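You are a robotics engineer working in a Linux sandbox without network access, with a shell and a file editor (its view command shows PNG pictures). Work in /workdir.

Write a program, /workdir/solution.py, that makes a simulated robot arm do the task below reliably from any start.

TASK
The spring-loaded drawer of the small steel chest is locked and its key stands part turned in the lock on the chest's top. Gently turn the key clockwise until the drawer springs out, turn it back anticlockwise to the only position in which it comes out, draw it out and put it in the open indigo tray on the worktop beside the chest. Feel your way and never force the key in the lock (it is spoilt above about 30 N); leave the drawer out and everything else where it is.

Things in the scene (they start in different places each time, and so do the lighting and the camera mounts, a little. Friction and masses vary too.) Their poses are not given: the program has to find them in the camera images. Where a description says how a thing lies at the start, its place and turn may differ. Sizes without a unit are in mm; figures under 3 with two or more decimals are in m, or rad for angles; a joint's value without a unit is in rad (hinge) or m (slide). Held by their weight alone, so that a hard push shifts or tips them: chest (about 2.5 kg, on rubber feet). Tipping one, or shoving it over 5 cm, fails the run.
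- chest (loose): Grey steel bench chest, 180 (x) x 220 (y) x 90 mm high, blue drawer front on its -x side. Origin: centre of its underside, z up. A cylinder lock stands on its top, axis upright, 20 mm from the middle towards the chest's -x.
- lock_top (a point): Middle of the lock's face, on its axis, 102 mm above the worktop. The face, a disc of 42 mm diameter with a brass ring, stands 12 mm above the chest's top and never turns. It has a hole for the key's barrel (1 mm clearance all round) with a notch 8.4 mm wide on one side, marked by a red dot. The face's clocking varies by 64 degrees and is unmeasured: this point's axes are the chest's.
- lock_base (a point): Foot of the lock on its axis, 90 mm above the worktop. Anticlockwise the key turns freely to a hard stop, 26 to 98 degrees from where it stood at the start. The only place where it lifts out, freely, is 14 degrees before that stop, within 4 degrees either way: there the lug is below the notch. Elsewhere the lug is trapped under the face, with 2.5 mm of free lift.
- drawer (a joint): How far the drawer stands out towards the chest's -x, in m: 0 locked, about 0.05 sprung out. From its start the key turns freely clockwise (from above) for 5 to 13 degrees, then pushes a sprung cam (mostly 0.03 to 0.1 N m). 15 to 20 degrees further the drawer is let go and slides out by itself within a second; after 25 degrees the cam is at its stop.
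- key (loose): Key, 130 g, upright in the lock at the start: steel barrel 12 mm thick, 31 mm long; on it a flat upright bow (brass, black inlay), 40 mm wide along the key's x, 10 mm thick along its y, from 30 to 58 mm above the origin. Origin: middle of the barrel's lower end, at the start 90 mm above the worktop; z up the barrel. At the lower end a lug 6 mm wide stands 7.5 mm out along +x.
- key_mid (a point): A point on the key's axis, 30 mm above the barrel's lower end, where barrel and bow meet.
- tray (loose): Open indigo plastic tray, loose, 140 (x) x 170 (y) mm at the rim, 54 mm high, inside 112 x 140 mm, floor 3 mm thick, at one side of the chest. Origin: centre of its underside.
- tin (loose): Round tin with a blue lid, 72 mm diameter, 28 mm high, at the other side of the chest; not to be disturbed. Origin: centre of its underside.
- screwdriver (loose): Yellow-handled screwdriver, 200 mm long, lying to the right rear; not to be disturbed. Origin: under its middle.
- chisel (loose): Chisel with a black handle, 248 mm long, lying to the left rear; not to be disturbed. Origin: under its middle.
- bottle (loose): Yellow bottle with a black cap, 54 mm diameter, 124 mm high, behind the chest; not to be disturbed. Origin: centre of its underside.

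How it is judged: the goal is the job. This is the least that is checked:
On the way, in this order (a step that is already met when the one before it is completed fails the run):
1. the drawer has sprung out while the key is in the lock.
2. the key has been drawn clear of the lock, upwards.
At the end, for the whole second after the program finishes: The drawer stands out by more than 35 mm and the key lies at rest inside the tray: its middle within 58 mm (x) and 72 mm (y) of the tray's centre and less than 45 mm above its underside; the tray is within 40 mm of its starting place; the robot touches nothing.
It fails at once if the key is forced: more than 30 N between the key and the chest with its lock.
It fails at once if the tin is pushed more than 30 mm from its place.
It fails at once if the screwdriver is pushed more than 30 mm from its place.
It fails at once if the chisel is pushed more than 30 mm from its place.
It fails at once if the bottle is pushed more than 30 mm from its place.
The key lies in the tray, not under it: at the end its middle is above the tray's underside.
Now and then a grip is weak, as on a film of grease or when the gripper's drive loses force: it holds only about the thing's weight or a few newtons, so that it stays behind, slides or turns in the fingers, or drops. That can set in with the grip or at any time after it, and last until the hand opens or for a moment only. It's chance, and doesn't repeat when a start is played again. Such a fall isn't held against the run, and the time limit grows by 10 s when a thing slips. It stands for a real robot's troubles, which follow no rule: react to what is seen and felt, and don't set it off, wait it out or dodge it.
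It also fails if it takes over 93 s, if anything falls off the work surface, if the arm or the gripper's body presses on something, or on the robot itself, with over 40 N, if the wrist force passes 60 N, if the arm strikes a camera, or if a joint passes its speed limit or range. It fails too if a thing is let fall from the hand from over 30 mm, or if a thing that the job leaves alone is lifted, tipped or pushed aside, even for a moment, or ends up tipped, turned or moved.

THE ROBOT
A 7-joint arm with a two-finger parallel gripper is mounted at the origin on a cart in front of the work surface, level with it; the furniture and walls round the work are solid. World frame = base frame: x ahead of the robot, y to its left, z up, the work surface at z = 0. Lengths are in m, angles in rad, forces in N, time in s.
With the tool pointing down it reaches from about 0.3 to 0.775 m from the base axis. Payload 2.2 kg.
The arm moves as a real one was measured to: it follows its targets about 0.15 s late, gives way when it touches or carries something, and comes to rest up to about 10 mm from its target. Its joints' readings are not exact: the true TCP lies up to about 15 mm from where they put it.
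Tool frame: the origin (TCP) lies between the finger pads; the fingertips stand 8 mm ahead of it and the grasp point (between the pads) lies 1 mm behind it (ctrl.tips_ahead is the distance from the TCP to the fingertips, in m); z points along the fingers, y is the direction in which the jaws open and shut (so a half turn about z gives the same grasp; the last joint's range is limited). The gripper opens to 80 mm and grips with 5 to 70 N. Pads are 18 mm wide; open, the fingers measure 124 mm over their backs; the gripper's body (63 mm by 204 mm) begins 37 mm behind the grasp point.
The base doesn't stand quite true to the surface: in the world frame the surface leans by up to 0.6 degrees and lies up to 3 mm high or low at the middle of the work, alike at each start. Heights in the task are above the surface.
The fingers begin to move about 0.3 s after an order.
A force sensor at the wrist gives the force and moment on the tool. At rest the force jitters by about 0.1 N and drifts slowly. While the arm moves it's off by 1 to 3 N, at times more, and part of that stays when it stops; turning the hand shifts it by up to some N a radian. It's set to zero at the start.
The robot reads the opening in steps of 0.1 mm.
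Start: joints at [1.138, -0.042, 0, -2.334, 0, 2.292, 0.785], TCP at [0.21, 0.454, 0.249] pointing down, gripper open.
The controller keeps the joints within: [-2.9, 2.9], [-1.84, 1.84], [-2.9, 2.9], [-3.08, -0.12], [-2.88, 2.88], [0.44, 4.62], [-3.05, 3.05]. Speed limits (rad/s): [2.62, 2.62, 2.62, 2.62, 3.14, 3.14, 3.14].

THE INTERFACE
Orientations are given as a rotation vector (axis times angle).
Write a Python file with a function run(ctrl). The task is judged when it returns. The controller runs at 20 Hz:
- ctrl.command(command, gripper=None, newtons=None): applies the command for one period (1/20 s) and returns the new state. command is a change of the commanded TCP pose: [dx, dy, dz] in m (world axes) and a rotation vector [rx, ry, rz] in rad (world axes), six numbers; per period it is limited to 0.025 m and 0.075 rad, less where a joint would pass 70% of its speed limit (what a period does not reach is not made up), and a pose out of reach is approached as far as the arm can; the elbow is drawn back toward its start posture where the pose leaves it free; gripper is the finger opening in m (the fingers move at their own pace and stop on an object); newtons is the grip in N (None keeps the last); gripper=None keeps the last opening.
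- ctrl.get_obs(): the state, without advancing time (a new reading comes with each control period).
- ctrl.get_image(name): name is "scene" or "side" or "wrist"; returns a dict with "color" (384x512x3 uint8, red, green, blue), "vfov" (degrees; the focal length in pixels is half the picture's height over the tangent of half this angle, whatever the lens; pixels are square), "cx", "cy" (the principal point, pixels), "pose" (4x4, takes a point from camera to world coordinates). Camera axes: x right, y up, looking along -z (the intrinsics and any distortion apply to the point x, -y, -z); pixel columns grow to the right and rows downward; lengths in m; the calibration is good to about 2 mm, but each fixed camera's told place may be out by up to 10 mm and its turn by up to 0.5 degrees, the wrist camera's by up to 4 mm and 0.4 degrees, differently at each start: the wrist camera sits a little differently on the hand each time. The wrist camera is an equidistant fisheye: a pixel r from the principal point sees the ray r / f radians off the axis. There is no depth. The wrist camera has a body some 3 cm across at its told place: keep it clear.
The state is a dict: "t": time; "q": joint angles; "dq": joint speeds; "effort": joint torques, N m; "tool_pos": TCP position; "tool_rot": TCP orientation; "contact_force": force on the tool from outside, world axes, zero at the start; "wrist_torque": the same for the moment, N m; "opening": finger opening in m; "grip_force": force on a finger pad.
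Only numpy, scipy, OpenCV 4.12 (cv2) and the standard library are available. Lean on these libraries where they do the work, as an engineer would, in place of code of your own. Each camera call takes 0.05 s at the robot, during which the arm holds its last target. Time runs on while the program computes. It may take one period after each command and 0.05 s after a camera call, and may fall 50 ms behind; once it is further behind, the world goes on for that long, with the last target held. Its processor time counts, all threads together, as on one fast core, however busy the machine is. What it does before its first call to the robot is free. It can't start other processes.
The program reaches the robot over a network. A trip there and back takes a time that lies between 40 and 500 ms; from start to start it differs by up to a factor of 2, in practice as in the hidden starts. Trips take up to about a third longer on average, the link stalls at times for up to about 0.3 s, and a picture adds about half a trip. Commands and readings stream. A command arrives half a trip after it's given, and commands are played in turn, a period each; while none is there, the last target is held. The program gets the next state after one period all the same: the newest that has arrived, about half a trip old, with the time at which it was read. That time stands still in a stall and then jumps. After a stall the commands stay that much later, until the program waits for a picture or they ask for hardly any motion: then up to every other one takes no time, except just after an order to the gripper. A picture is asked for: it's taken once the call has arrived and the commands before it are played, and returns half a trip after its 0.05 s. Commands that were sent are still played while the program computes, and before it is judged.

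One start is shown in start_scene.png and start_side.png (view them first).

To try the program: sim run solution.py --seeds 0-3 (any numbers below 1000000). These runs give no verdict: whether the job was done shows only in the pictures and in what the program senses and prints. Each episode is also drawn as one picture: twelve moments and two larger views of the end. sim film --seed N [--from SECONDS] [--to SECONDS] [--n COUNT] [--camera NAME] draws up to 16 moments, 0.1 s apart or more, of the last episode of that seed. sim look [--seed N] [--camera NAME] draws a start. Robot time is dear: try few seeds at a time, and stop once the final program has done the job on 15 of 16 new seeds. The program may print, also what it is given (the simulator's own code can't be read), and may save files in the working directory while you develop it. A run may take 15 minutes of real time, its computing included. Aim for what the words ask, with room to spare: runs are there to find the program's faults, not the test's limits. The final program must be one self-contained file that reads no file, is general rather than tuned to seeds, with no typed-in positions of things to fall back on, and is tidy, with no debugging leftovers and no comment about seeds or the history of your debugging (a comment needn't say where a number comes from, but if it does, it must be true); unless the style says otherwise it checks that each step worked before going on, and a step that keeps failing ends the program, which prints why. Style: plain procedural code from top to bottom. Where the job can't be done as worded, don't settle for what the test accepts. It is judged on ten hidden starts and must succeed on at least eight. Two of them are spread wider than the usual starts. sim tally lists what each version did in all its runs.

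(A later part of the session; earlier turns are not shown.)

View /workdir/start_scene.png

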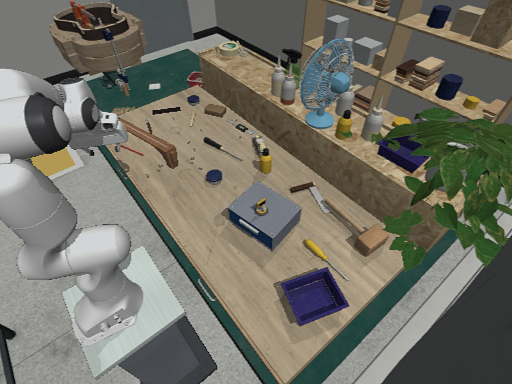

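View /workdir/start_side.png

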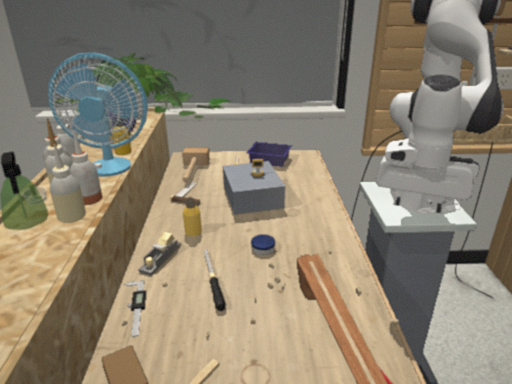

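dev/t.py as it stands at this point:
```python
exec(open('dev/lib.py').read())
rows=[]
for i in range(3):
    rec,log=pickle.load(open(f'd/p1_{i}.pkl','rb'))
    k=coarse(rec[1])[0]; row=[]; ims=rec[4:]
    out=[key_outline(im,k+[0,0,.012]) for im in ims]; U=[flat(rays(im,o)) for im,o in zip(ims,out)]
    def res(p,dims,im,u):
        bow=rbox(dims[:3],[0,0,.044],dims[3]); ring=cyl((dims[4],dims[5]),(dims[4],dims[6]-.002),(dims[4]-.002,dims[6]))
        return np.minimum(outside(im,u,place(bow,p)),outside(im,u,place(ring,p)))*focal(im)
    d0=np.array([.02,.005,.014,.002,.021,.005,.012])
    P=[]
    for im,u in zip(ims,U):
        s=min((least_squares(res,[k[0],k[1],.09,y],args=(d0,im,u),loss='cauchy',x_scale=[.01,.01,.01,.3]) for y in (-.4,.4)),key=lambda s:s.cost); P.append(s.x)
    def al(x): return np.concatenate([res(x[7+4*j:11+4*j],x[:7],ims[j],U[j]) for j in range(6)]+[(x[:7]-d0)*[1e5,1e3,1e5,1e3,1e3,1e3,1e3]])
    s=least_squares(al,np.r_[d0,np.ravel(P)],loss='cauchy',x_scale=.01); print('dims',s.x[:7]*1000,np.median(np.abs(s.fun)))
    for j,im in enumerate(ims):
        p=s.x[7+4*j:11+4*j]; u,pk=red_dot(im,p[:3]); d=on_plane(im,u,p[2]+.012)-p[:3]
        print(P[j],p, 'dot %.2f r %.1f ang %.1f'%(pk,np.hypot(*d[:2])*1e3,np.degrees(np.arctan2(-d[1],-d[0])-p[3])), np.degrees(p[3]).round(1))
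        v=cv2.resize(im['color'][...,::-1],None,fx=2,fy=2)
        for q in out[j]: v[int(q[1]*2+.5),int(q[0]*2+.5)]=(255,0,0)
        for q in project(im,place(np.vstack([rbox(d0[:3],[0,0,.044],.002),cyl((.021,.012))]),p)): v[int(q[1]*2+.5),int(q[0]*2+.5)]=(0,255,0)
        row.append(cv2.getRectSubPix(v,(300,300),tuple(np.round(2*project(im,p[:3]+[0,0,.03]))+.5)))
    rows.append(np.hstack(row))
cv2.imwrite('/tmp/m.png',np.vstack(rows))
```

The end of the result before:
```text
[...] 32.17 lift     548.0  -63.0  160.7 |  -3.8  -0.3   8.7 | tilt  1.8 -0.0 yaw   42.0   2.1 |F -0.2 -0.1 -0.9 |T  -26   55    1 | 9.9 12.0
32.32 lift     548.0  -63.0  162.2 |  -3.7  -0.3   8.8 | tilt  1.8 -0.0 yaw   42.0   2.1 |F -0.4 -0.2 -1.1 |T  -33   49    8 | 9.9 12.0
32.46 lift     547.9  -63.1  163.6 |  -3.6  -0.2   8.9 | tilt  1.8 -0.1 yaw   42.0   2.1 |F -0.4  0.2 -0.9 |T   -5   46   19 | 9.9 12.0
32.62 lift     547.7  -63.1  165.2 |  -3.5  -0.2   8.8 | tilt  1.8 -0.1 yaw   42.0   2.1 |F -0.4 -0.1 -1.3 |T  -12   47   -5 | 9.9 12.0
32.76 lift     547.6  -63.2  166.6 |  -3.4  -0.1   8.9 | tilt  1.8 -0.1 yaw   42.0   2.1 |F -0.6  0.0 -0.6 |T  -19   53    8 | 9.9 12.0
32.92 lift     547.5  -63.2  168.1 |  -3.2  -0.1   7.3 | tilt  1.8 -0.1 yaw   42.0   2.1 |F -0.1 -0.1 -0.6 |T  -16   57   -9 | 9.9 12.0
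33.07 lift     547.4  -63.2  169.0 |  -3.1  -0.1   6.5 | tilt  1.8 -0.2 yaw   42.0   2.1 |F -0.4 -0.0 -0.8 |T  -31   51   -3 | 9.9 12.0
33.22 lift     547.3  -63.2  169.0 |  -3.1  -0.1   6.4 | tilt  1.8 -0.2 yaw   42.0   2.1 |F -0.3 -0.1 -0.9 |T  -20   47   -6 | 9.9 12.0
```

```bash
cd /workdir; cat > dev/t.py <<'E'
exec(open('dev/lib.py').read())
rec,log=pickle.load(open('d/p2_0.pkl','rb'))
K=np.array([.53,-.06,.07]); rows=[]
for n in ('scene','side'):
    ims=[i for i in rec if i['name']==n][:7]
    rows.append(np.hstack([cv2.resize(cv2.getRectSubPix(i['color'][...,::-1].copy(),(128,128),tuple(project(i,K))),(256,256)) for i in ims]))
ims=[i for i in rec if i['name']=='wrist'][3:]; print([(i['tag'],round(i['obs']['t'],1)) for i in ims])
ims=ims[:3]+ims[-4:]
rows.append(np.hstack([cv2.resize(i['color'][170:384,170:384,::-1],(256,256)) for i in ims]))
cv2.imwrite('/tmp/m.png',np.vstack(rows))
f=lambda v,s,w=6,d=1:' '.join('%*.*f'%(w,d,x*s) for x in v)
for p,r,o,tag in log[::6]:
    if o['t']>23.5: print('%5.2f'%o['t'],f(o['q'],57.3,7,2),'|',f(o['effort'],1,6,2))
E
python3 dev/t.py
```

View /tmp/m.png

```text
[('servo', 10.2), ('servo', 12.8), ('grip', 14.5), ('cw', 16.2), ('cw', 17.6), ('cw', 19.1), ('cw', 20.5), ('cw', 21.9), ('hold', 24.0), ('hold', 29.3), ('lift', 33.4)]
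24.23   -4.96   16.11   -1.51 -128.41    0.58  144.62   64.92 |   0.24 -36.10   0.41  19.70  -0.57   2.92  -0.39
24.52   -4.96   16.11   -1.41 -128.41    0.13  144.62   61.88 |  -0.87 -36.14   0.61  19.66  -0.50   2.95  -0.41
24.82   -5.10   16.11   -1.19 -128.41   -0.05  144.62   57.18 |  -1.45 -36.12   0.59  19.64  -0.50   2.98  -0.39
25.12   -5.82   16.11   -0.51 -128.41   -0.25  144.62   51.99 |  -1.32 -36.15   0.70  19.60  -0.52   3.04  -0.39
25.42   -6.46   16.11    0.11 -128.41   -0.41  144.62   47.05 |  -1.35 -36.16   0.80  19.58  -0.51   3.06  -0.39
25.73   -7.08   16.11    0.70 -128.41   -0.53  144.62   41.81 |  -1.34 -36.14   0.89  19.55  -0.51   3.09  -0.39
26.02   -7.62   16.11    1.23 -128.41   -0.62  144.62   36.68 |  -1.36 -36.13   0.93  19.54  -0.52   3.13  -0.39
26.32   -8.09   16.11    1.69 -128.41   -0.67  144.62   31.68 |  -1.40 -36.10   0.97  19.53  -0.51   3.14  -0.39
26.62   -8.55   16.11    2.13 -128.41   -0.71  144.62   26.37 |  -1.37 -36.08   1.05  19.52  -0.53   3.15  -0.38
26.92   -8.95   16.11    2.50 -128.41   -0.73  144.62   21.33 |  -1.41 -36.05   1.11  19.50  -0.52   3.15  -0.38
27.23   -9.33   16.11    2.86 -128.41   -0.73  144.62   16.00 |  -1.39 -36.01   1.15  19.49  -0.52   3.11  -0.39
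27.52   -9.67   16.11    3.18 -128.41   -0.73  144.62   10.80 |  -1.40 -35.98   1.20  19.50  -0.51   3.11  -0.40
27.82   -9.98   16.11    3.47 -128.41   -0.73  144.62    5.61 |  -1.40 -35.93   1.23  19.50  -0.48   3.09  -0.39
28.12  -10.18   16.11    3.65 -128.41   -0.73  144.62    1.03 |  -1.37 -35.89   1.24  19.51  -0.41   3.07  -0.37
28.42  -10.19   16.11    3.66 -128.41   -0.73  144.62   -1.47 |  -1.23 -35.90   1.02  19.52  -0.30   3.06  -0.36
28.73  -10.19   16.11    3.66 -128.41   -0.73  144.62   -2.48 |  -0.97 -35.90   0.64  19.52  -0.16   3.07  -0.38
29.02  -10.19   16.11    3.66 -128.41   -0.73  144.62   -2.69 |  -0.68 -35.92   0.28  19.51  -0.04   3.04  -0.38
29.46  -10.19   16.11    3.65 -128.41   -0.73  144.62   -2.76 |  -0.45 -36.22  -0.04  19.72   0.09   3.07  -0.39
29.76  -10.19   16.11    3.65 -128.36   -0.73  144.62   -2.81 |  -0.22 -37.46  -0.31  20.35   0.22   3.04  -0.38
30.07  -10.18   16.06    3.66 -128.34   -0.73  144.62   -2.85 |  -0.06 -38.43  -0.61  20.92   0.33   2.97  -0.37
30.36  -10.16   15.93    3.66 -128.34   -0.73  144.62   -2.88 |   0.03 -39.18  -0.90  21.39   0.42   2.87  -0.36
30.67  -10.03   15.63    3.54 -128.35   -0.73  144.37   -2.90 |  -0.03 -39.16  -1.02  21.59   0.51   2.89  -0.39
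30.96   -9.82   15.23    3.34 -128.35   -0.73  144.01   -2.90 |  -0.06 -38.92  -1.11  21.65   0.60   2.86  -0.39
31.27   -9.61   14.84    3.16 -128.34   -0.73  143.71   -2.89 |  -0.13 -38.70  -1.23  21.70   0.69   2.75  -0.38
31.57   -9.52   14.30    2.87 -128.13   -0.73  143.69   -3.07 |   0.77 -36.79  -0.40  20.03   0.74   1.98  -0.35
31.87   -9.33   14.10    2.73 -128.13   -0.73  143.69   -3.07 |   0.51 -37.24  -0.63  20.35   0.81   1.83  -0.37
32.17   -9.19   13.77    2.59 -128.13   -0.73  143.63   -3.07 |   0.55 -37.06  -0.65  20.34   0.87   1.66  -0.36
32.46   -9.07   13.42    2.46 -128.13   -0.73  143.30   -3.07 |   0.54 -36.95  -0.68  20.51   0.92   1.67  -0.37
32.76   -8.96   13.04    2.35 -128.13   -0.73  142.94   -3.08 |   0.55 -36.83  -0.70  20.72   0.96   1.67  -0.36
33.07   -8.85   12.74    2.25 -128.13   -0.73  142.64   -3.09 |   0.55 -36.47  -0.74  20.63   0.99   1.67  -0.37
```

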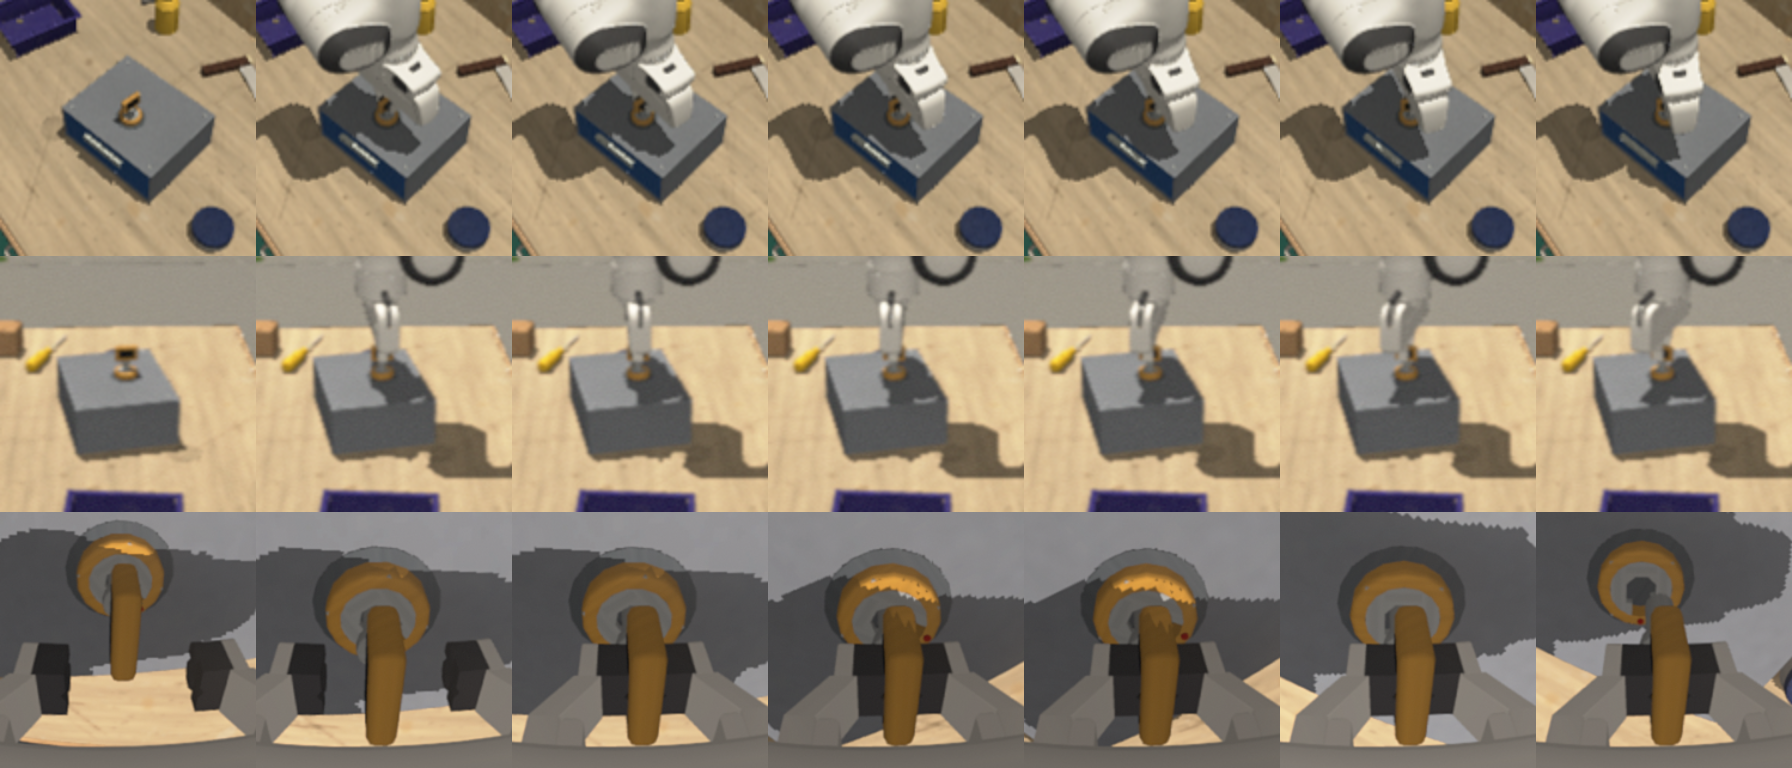

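```bash
cd /workdir; cat > dev/t.py <<'E'
exec(open('dev/lib.py').read())
rec,log=pickle.load(open('d/p2_0.pkl','rb'))
K=np.array([.53,-.06,.07]); rows=[]
for n in ('scene','side'):
    ims=[i for i in rec if i['name']==n]; ims=ims[5:8]+ims[-1:]; print([(round(i['obs']['t'],1),np.degrees(yaw_of(i['obs'])).round(1)) for i in ims])
    rows.append(np.hstack([cv2.resize(cv2.getRectSubPix(i['color'][...,::-1].copy(),(128,128),tuple(project(i,K))),(384,384)) for i in ims]))
cv2.imwrite('/tmp/m.png',np.vstack(rows))
E
python3 dev/t.py
```

View /tmp/m.png

```text
[(20.2, np.float64(-16.6)), (21.7, np.float64(-22.6)), (23.7, np.float64(-26.9)), (33.6, np.float64(42.0))]
[(20.4, np.float64(-17.0)), (21.8, np.float64(-23.1)), (23.8, np.float64(-27.0)), (23.8, np.float64(-27.0))]
```

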